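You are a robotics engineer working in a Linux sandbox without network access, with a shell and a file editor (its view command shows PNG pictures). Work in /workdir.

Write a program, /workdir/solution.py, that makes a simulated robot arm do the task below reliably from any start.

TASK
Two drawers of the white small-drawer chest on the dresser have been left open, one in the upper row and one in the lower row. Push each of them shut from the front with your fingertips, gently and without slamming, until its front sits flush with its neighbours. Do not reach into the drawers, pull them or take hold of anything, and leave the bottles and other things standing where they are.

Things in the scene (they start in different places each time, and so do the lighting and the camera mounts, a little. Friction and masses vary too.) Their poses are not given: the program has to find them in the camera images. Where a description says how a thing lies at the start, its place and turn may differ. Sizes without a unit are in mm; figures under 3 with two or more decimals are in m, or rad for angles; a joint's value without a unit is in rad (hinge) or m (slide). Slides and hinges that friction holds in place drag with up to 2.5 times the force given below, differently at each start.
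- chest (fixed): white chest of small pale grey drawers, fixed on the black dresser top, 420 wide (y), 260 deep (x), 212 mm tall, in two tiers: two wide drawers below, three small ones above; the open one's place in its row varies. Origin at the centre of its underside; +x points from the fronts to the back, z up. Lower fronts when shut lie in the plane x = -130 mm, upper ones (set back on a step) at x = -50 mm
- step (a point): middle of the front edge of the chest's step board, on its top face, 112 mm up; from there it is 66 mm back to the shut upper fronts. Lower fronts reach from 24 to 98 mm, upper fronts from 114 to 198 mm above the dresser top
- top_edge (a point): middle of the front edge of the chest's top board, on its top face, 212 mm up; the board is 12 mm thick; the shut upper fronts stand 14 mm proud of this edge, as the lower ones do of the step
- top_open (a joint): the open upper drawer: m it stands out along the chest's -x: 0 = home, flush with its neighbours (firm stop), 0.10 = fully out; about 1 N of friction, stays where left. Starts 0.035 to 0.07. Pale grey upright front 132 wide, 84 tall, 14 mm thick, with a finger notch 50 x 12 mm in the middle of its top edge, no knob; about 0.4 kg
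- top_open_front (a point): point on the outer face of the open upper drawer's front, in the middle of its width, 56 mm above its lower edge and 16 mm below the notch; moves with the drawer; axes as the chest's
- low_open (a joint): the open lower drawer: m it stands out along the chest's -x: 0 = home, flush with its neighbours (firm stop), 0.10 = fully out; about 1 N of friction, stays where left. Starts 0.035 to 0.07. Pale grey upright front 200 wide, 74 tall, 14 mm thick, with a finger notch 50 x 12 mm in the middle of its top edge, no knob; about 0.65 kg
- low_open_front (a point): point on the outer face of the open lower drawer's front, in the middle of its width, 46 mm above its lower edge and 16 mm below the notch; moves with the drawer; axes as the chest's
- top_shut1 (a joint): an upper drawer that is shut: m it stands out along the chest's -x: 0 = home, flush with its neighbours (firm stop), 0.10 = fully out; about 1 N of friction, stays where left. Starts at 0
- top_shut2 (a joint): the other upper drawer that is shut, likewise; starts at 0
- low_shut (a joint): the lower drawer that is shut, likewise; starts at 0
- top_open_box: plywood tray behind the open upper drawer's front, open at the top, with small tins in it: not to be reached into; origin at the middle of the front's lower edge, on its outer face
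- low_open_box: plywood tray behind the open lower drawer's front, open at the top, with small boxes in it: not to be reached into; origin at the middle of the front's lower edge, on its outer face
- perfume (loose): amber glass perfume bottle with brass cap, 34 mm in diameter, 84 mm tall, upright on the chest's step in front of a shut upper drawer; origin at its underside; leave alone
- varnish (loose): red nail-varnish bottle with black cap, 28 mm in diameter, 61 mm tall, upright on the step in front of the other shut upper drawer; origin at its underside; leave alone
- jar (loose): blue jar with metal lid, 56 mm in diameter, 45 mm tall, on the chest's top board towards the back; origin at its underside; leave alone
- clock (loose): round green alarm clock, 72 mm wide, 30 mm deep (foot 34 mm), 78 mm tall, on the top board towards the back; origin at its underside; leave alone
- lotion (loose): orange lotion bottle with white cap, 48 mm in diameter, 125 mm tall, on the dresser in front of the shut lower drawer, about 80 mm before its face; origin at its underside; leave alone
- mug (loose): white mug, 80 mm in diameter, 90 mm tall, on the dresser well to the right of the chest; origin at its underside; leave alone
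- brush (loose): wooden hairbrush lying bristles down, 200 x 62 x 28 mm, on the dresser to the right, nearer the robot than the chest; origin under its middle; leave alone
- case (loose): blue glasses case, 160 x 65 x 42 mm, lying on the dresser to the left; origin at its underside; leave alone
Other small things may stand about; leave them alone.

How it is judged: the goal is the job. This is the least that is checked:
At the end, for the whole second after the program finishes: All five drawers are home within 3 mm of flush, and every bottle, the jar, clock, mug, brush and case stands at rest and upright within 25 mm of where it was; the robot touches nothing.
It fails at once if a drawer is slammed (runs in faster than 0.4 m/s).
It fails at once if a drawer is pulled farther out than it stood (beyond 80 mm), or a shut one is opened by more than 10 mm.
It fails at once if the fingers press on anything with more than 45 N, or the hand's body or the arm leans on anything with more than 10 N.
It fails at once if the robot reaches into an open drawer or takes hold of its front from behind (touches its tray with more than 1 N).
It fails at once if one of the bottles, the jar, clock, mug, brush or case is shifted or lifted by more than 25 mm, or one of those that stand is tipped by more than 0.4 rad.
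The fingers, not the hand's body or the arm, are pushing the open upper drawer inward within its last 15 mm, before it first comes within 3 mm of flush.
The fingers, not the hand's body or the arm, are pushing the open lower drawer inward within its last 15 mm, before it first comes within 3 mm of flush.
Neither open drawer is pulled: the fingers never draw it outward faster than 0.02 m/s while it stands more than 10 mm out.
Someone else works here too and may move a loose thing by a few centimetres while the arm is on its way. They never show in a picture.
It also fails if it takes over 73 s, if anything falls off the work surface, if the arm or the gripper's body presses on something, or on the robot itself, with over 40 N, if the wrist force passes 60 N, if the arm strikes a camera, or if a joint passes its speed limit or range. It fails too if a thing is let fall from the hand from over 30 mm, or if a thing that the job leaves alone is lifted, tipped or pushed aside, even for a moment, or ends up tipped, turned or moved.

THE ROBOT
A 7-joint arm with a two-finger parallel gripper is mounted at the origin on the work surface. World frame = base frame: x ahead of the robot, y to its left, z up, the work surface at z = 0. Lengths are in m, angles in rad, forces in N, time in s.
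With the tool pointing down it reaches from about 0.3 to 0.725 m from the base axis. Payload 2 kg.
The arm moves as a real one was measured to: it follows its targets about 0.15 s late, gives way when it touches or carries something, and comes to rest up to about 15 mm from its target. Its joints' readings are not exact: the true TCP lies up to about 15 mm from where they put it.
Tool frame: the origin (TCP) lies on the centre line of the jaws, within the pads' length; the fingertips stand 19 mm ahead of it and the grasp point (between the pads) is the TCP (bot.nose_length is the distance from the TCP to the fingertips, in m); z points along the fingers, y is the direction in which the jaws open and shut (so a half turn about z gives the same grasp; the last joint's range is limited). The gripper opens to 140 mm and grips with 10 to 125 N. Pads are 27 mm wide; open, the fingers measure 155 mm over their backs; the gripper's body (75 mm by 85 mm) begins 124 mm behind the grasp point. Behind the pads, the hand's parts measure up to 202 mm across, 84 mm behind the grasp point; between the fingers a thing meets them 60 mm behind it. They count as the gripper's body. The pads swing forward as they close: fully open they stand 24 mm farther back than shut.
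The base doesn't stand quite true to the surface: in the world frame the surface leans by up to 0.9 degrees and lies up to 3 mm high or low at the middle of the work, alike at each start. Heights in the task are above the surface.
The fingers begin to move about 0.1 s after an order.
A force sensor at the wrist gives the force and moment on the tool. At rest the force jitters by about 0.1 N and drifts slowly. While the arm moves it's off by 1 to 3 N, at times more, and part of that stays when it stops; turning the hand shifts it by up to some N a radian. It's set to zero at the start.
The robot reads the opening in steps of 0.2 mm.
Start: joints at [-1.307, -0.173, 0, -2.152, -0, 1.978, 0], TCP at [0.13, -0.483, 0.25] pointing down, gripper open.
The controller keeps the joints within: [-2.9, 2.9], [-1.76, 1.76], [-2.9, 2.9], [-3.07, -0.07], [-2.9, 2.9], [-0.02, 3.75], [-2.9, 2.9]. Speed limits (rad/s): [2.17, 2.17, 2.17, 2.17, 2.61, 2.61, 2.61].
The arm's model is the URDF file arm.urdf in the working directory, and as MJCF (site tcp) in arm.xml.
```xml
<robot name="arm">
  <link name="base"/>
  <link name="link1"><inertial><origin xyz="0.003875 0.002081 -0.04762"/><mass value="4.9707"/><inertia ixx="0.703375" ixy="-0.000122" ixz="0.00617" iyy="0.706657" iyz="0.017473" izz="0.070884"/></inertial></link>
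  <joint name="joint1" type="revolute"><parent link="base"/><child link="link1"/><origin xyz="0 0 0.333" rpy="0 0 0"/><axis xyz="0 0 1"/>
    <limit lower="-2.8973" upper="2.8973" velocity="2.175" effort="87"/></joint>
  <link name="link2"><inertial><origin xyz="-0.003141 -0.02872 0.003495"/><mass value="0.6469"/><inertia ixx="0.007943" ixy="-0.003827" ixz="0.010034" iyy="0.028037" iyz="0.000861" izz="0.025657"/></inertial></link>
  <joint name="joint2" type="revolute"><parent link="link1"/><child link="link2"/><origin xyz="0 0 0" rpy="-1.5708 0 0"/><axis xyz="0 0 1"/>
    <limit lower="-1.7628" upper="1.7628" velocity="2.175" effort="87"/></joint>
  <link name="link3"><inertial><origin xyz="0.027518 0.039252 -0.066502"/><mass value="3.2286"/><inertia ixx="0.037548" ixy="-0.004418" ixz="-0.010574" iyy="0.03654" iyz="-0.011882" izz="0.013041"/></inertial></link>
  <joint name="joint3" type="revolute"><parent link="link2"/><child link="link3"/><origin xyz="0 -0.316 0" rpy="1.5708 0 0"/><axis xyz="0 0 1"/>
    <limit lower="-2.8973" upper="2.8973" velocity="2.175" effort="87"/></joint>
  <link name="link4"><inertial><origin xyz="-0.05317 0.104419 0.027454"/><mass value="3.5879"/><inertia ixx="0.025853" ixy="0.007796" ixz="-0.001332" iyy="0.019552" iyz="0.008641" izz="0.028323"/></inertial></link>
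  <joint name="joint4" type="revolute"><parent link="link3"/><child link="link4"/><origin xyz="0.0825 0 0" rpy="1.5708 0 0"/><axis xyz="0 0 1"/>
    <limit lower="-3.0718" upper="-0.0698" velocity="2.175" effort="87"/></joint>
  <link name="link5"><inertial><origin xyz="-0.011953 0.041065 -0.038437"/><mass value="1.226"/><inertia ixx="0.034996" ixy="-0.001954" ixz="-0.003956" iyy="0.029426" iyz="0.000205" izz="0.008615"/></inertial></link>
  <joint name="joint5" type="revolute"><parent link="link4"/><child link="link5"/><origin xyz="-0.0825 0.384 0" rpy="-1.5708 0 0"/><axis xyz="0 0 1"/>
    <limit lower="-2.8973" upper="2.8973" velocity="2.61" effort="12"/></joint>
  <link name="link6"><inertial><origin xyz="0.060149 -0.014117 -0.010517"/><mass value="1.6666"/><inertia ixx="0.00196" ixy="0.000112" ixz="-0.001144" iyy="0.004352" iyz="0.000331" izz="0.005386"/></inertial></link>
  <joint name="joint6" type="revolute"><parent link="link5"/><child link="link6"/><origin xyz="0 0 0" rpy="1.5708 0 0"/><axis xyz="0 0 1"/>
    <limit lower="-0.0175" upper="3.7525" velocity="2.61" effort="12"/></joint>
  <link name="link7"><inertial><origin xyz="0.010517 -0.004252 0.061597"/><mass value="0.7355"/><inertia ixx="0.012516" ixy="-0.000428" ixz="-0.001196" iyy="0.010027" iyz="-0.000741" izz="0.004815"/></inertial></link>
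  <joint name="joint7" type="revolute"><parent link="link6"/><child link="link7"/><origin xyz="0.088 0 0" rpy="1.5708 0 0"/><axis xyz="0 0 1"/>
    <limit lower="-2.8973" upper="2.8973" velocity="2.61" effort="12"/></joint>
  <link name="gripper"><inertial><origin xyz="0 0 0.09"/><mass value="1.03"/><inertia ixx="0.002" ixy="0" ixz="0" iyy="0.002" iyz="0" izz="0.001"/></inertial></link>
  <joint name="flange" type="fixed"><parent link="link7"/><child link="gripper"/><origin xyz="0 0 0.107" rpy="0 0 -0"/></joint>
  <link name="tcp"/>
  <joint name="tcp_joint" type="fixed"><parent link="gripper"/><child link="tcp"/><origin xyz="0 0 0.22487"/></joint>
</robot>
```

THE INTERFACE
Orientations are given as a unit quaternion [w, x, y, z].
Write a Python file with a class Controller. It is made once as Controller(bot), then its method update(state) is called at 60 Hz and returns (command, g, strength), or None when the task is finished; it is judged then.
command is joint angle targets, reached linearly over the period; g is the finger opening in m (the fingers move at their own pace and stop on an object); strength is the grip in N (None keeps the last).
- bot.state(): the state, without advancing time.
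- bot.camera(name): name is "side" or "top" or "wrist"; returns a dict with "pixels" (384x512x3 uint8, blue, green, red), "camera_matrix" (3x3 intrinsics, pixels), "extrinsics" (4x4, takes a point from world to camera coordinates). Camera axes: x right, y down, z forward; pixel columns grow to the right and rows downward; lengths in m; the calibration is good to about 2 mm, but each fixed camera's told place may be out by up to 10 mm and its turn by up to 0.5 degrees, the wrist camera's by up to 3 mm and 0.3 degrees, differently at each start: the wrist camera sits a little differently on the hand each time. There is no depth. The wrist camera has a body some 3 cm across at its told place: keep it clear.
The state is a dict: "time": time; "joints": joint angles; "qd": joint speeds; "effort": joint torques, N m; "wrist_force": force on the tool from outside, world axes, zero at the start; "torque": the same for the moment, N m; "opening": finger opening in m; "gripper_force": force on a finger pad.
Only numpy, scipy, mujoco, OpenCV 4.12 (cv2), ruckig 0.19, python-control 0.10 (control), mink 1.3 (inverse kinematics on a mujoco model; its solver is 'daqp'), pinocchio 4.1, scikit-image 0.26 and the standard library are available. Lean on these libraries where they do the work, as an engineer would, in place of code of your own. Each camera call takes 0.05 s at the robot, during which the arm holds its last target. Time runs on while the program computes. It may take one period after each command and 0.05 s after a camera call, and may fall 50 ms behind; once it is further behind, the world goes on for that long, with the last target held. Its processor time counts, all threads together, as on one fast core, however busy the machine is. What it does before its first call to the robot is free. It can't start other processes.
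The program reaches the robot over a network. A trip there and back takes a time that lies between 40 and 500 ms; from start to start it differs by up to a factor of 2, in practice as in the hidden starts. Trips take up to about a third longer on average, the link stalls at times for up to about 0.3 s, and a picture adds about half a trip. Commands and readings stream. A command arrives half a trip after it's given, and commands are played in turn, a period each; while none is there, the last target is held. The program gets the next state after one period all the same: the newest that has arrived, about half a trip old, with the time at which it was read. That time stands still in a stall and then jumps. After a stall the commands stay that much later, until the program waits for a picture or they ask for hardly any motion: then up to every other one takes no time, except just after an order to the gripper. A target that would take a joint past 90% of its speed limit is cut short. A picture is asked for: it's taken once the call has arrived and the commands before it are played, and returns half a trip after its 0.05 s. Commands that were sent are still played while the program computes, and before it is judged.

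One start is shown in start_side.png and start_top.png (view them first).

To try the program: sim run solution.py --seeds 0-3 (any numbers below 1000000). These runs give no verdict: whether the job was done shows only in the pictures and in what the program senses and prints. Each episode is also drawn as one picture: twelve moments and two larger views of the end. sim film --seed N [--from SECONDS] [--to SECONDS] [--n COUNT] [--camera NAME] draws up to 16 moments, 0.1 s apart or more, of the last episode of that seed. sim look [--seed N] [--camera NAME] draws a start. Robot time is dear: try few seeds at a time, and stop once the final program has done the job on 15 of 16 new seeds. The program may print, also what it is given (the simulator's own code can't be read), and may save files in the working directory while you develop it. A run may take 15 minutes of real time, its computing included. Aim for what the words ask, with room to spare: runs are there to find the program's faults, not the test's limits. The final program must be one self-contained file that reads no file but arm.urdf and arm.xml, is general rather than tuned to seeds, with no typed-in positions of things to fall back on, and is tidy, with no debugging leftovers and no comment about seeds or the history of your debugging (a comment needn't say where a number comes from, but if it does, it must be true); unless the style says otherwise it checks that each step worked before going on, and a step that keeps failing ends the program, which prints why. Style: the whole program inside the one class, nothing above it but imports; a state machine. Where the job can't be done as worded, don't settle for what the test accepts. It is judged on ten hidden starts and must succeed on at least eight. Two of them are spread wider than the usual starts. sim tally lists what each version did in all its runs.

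View /workdir/start_side.png

View /workdir/start_top.png

```bash
cd /workdir; ls -la; cat arm.xml; sim --help; nproc
```

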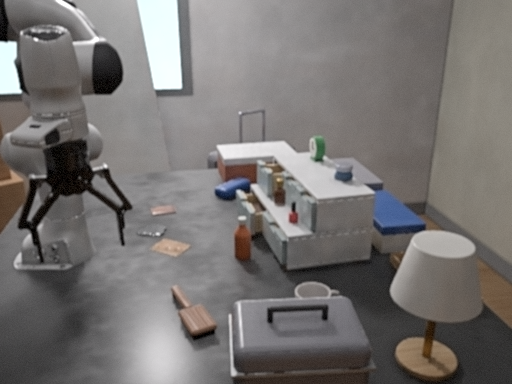

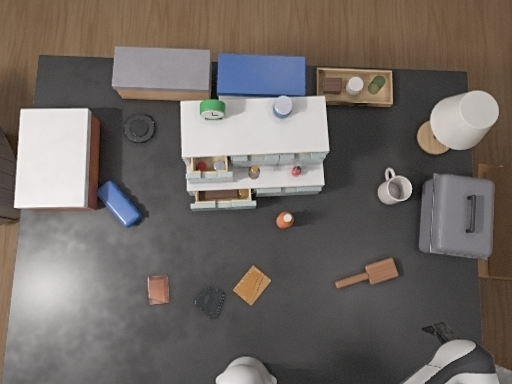

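```text
total 520
drwxr-xr-x  3 agent agent   4096 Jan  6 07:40 .
drwxr-xr-x 23 root  root    4096 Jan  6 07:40 ..
-rw-r--r--  1 agent agent   3564 Jan  1  1970 arm.urdf
-rw-r--r--  1 agent agent   2537 Jan  1  1970 arm.xml
drwxr-xr-x  2 agent agent   4096 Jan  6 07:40 pics
-rw-r--r--  1 agent agent 258132 Jan  1  1970 start_side.png
-rw-r--r--  1 agent agent 248270 Jan  1  1970 start_top.png
<mujoco model="arm">
  <compiler angle="radian" eulerseq="XYZ"/>
  <worldbody>
    <body name="link1" pos="0 0 0.333" euler="0 0 0">
      <joint name="joint1" axis="0 0 1" range="-2.8973 2.8973" armature="0.135"/>
      <inertial pos="0.003875 0.002081 -0.04762" mass="4.9707" fullinertia="0.703375 0.706657 0.070884 -0.000122 0.00617 0.017473"/>
      <body name="link2" pos="0 0 0" euler="-1.5708 0 0">
        <joint name="joint2" axis="0 0 1" range="-1.7628 1.7628" armature="0.271"/>
        <inertial pos="-0.003141 -0.02872 0.003495" mass="0.6469" fullinertia="0.007943 0.028037 0.025657 -0.003827 0.010034 0.000861"/>
        <body name="link3" pos="0 -0.316 0" euler="1.5708 0 0">
          <joint name="joint3" axis="0 0 1" range="-2.8973 2.8973" armature="0.0984"/>
          <inertial pos="0.027518 0.039252 -0.066502" mass="3.2286" fullinertia="0.037548 0.03654 0.013041 -0.004418 -0.010574 -0.011882"/>
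          <body name="link4" pos="0.0825 0 0" euler="1.5708 0 0">
            <joint name="joint4" axis="0 0 1" range="-3.0718 -0.0698" armature="0.0771"/>
            <inertial pos="-0.05317 0.104419 0.027454" mass="3.5879" fullinertia="0.025853 0.019552 0.028323 0.007796 -0.001332 0.008641"/>
            <body name="link5" pos="-0.0825 0.384 0" euler="-1.5708 0 0">
              <joint name="joint5" axis="0 0 1" range="-2.8973 2.8973" armature="0.0378"/>
              <inertial pos="-0.011953 0.041065 -0.038437" mass="1.226" fullinertia="0.034996 0.029426 0.008615 -0.001954 -0.003956 0.000205"/>
              <body name="link6" pos="0 0 0" euler="1.5708 0 0">
                <joint name="joint6" axis="0 0 1" range="-0.0175 3.7525" armature="0.0402"/>
                <inertial pos="0.060149 -0.014117 -0.010517" mass="1.6666" fullinertia="0.00196 0.004352 0.005386 0.000112 -0.001144 0.000331"/>
                <body name="link7" pos="0.088 0 0" euler="1.5708 0 0">
                  <joint name="joint7" axis="0 0 1" range="-2.8973 2.8973" armature="0.0228"/>
                  <inertial pos="0.010517 -0.004252 0.061597" mass="0.7355" fullinertia="0.012516 0.010027 0.004815 -0.000428 -0.001196 -0.000741"/>
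                  <body name="gripper" pos="0 0 0.107" euler="0 0 -0">
                    <inertial pos="0 0 0.090" mass="1.03" diaginertia="0.002 0.002 0.001"/>
                    <site name="tcp" pos="0 0 0.22487"/>
                  </body>
                </body>
              </body>
            </body>
          </body>
        </body>
      </body>
    </body>
  </worldbody>
</mujoco>usage: sim [-h] {run,look,film,tally} ...

positional arguments:
  {run,look,film,tally}

options:
  -h, --help            show this help message and exit
4
```

```bash
cd /workdir; for c in run look film tally; do sim $c --help; done; ls pics; python -c "import sys; print(sys.version)"; pip list 2>/dev/null
```

```text
usage: sim run [-h] [--seeds SEEDS] [--film] program

positional arguments:
  program

options:
  -h, --help     show this help message and exit
  --seeds SEEDS
  --film
usage: sim look [-h] [--seed SEED] [--camera CAMERA]

options:
  -h, --help       show this help message and exit
  --seed SEED
  --camera CAMERA
usage: sim film [-h] [--seed SEED] [--from START] [--to STOP] [--n N]
                [--camera CAMERA]

options:
  -h, --help       show this help message and exit
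  --seed SEED
  --from START
  --to STOP
  --n N
  --camera CAMERA
usage: sim tally [-h] [program]

positional arguments:
  program

options:
  -h, --help  show this help message and exit
3.13.15 (main, Aug  5 2026, 12:25:43) [GCC 15.3.0]
```

```bash
cd /workdir; for s in 0 1 2 3 4 5; do sim look --seed $s --camera top; done; sim look --seed 1 --camera wrist; sim look --seed 1 --camera side; ls pics
```

```text
picture: /workdir/pics/look_1.png
picture: /workdir/pics/look_2.png
picture: /workdir/pics/look_3.png
picture: /workdir/pics/look_4.png
picture: /workdir/pics/look_5.png
picture: /workdir/pics/look_6.png
picture: /workdir/pics/look_7.png
picture: /workdir/pics/look_8.png
look_1.png
look_2.png
look_3.png
look_4.png
look_5.png
look_6.png
look_7.png
look_8.png
```

```bash
cd /workdir; python -c "
import cv2,numpy as np
im=[cv2.imread(f'pics/look_{i}.png') for i in range(1,9)]
print([i.shape for i in im])
cv2.imwrite('m.png',np.vstack([np.hstack(im[i:i+3]) for i in (0,3)]))
cv2.imwrite('m2.png',np.hstack(im[6:8]))
"
```

View /workdir/m.png

View /workdir/m2.png

```text
[(384, 512, 3), (384, 512, 3), (384, 512, 3), (384, 512, 3), (384, 512, 3), (384, 512, 3), (384, 512, 3), (384, 512, 3)]
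```

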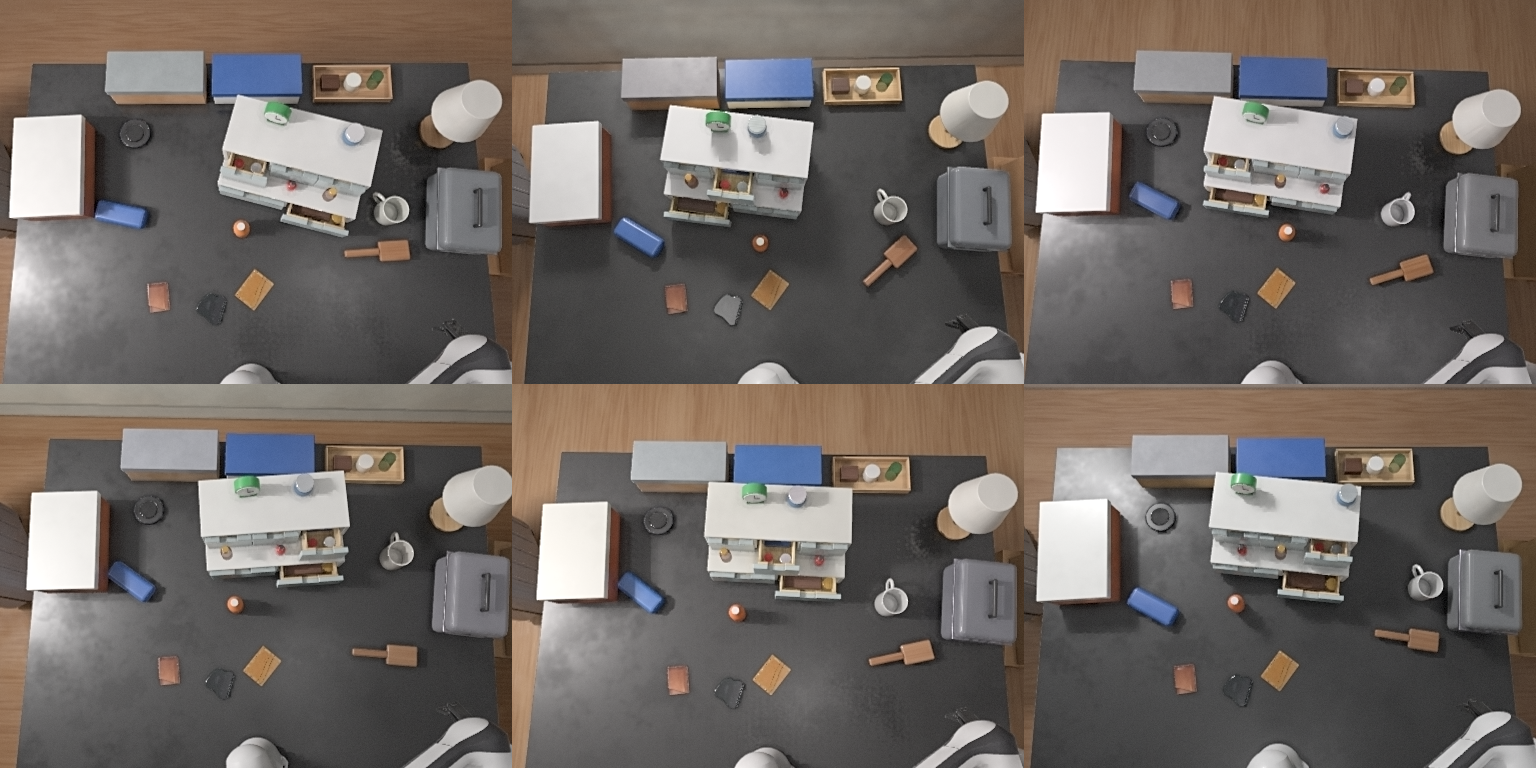

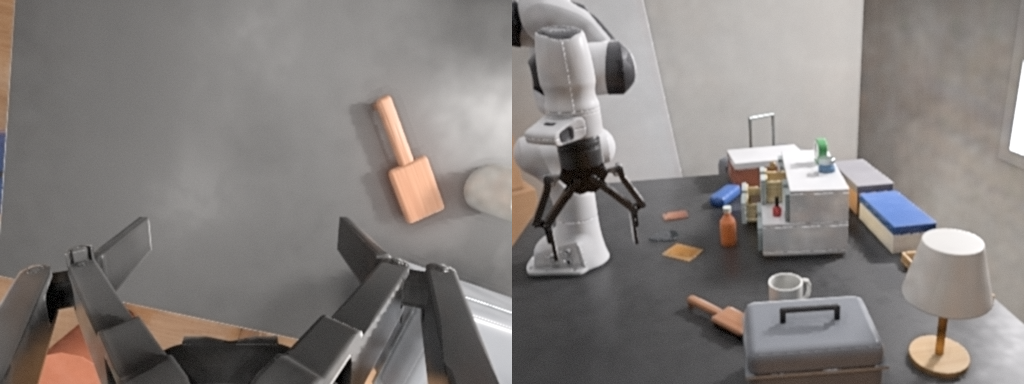

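```bash
cd /workdir; mkdir -p data; cat > probe0.py <<'E'
import numpy as np, pickle, time, os
class Controller:
    def __init__(s,bot):
        s.bot=bot
        print([a for a in dir(bot) if not a.startswith('_')], bot.nose_length)
    def update(s,st):
        d={'state':st}
        for n in ('top','side','wrist'):
            d[n]=s.bot.camera(n)
            print(n,d[n]['camera_matrix'].round(1).tolist(),np.linalg.inv(d[n]['extrinsics']).round(3).tolist(), s.bot.state()['time'])
        print(st)
        k=len([f for f in os.listdir('data') if f.startswith('p0')])
        pickle.dump(d,open(f'data/p0_{k}_{os.getpid()}.pkl','wb'))
        return None
E
time sim run probe0.py --seeds 0-1; ls data pics
```

```text
seed 0: ran (2.02 s)
  peaks (forces smoothed over 0.04 s; joint_speed as a share of its limit): {'wrist_N': 0.06, 'joint_speed': 0.0}
  printed:
    ['Unreachable', 'camera', 'nose_length', 'state'] 0.019
    top [[409.5, 0.0, 251.3], [0.0, 409.5, 195.3], [0.0, 0.0, 1.0]] [[-0.01, -0.984, 0.178, 0.356], [-1.0, 0.011, 0.002, -0.005], [-0.004, -0.177, -0.984, 1.307], [0.0, 0.0, 0.0, 1.0]] 0.1667
    side [[489.8, 0.0, 256.6], [0.0, 489.8, 197.9], [0.0, 0.0, 1.0]] [[0.985, -0.045, 0.164, 0.319], [-0.169, -0.334, 0.927, -1.395], [0.013, -0.941, -0.337, 0.647], [0.0, 0.0, 0.0, 1.0]] 0.4083
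    wrist [[283.2, 0.0, 254.4], [0.0, 283.2, 193.3], [0.0, 0.0, 1.0]] [[0.966, 0.254, 0.057, 0.117], [0.26, -0.942, -0.214, -0.409], [-0.001, 0.222, -0.975, 0.454], [0.0, 0.0, 0.0, 1.0]] 0.6333
    {'time': 0.0, 'joints': array([-1.30701304e+00, -1.68072089e-01,  2.50828516e-05, -2.15097740e+00,
           -1.32499443e-07,  1.97839302e+00,  2.45920594e-05]), 'qd': array([-8.24207188e-04, -1.50149543e-04, -6.40947692e-04,  8.92448882e-05,
            5.99995830e-04,  1.25407715e-03, -1.36906573e-04]), 'effort': array([ -0.24579328, -26.76346289,  -0.46292883,  24.59011981,
             0.64640035,   2.68954569,  -0.10297959]), 'wrist_force': array([0., 0., 0.]), 'torque': array([-0.00244005, -0.00157832, -0.00367022]), 'gripper_force': 0.0, 'opening': 0.13995}
seed 1: ran (1.89 s)
  peaks (forces smoothed over 0.04 s; joint_speed as a share of its limit): {'wrist_N': 0.06, 'joint_speed': 0.0}
  printed:
    ['Unreachable', 'camera', 'nose_length', 'state'] 0.019
    top [[409.5, 0.0, 251.3], [0.0, 409.5, 195.3], [0.0, 0.0, 1.0]] [[-0.02, -0.982, 0.186, 0.334], [-1.0, 0.022, 0.009, 0.007], [-0.013, -0.186, -0.983, 1.325], [0.0, 0.0, 0.0, 1.0]] 0.1583
    side [[489.8, 0.0, 256.6], [0.0, 489.8, 197.9], [0.0, 0.0, 1.0]] [[0.983, -0.083, 0.164, 0.319], [-0.183, -0.341, 0.922, -1.381], [-0.02, -0.936, -0.35, 0.662], [0.0, 0.0, 0.0, 1.0]] 0.325
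    wrist [[283.2, 0.0, 254.4], [0.0, 283.2, 193.3], [0.0, 0.0, 1.0]] [[0.966, 0.254, 0.057, 0.117], [0.26, -0.942, -0.214, -0.409], [-0.001, 0.222, -0.975, 0.454], [0.0, 0.0, 0.0, 1.0]] 0.5083
    {'time': 0.0, 'joints': array([-1.30699721e+00, -1.68057581e-01,  3.00510180e-06, -2.15099316e+00,
            4.33956627e-06,  1.97843489e+00, -6.69908759e-06]), 'qd': array([-7.09542631e-04,  1.41057377e-04,  8.55074158e-04,  7.67594785e-04,
            6.98424658e-04,  6.58878575e-04,  8.77421944e-05]), 'effort': array([ -0.24522083, -26.75920331,  -0.46088109,  24.59519036,
             0.65019473,   2.69118167,  -0.10304628]), 'wrist_force': array([0., 0., 0.]), 'torque': array([ 0.00362181, -0.00828654,  0.00245166]), 'gripper_force': 0.0, 'opening': 0.13995}
2 run
data:
p0_0_1370.pkl
p0_1_1372.pkl

pics:
look_1.png
look_2.png
look_3.png
look_4.png
look_5.png
look_6.png
look_7.png
look_8.png

real	0m3.898s
user	0m0.029s
sys	0m0.008s
```

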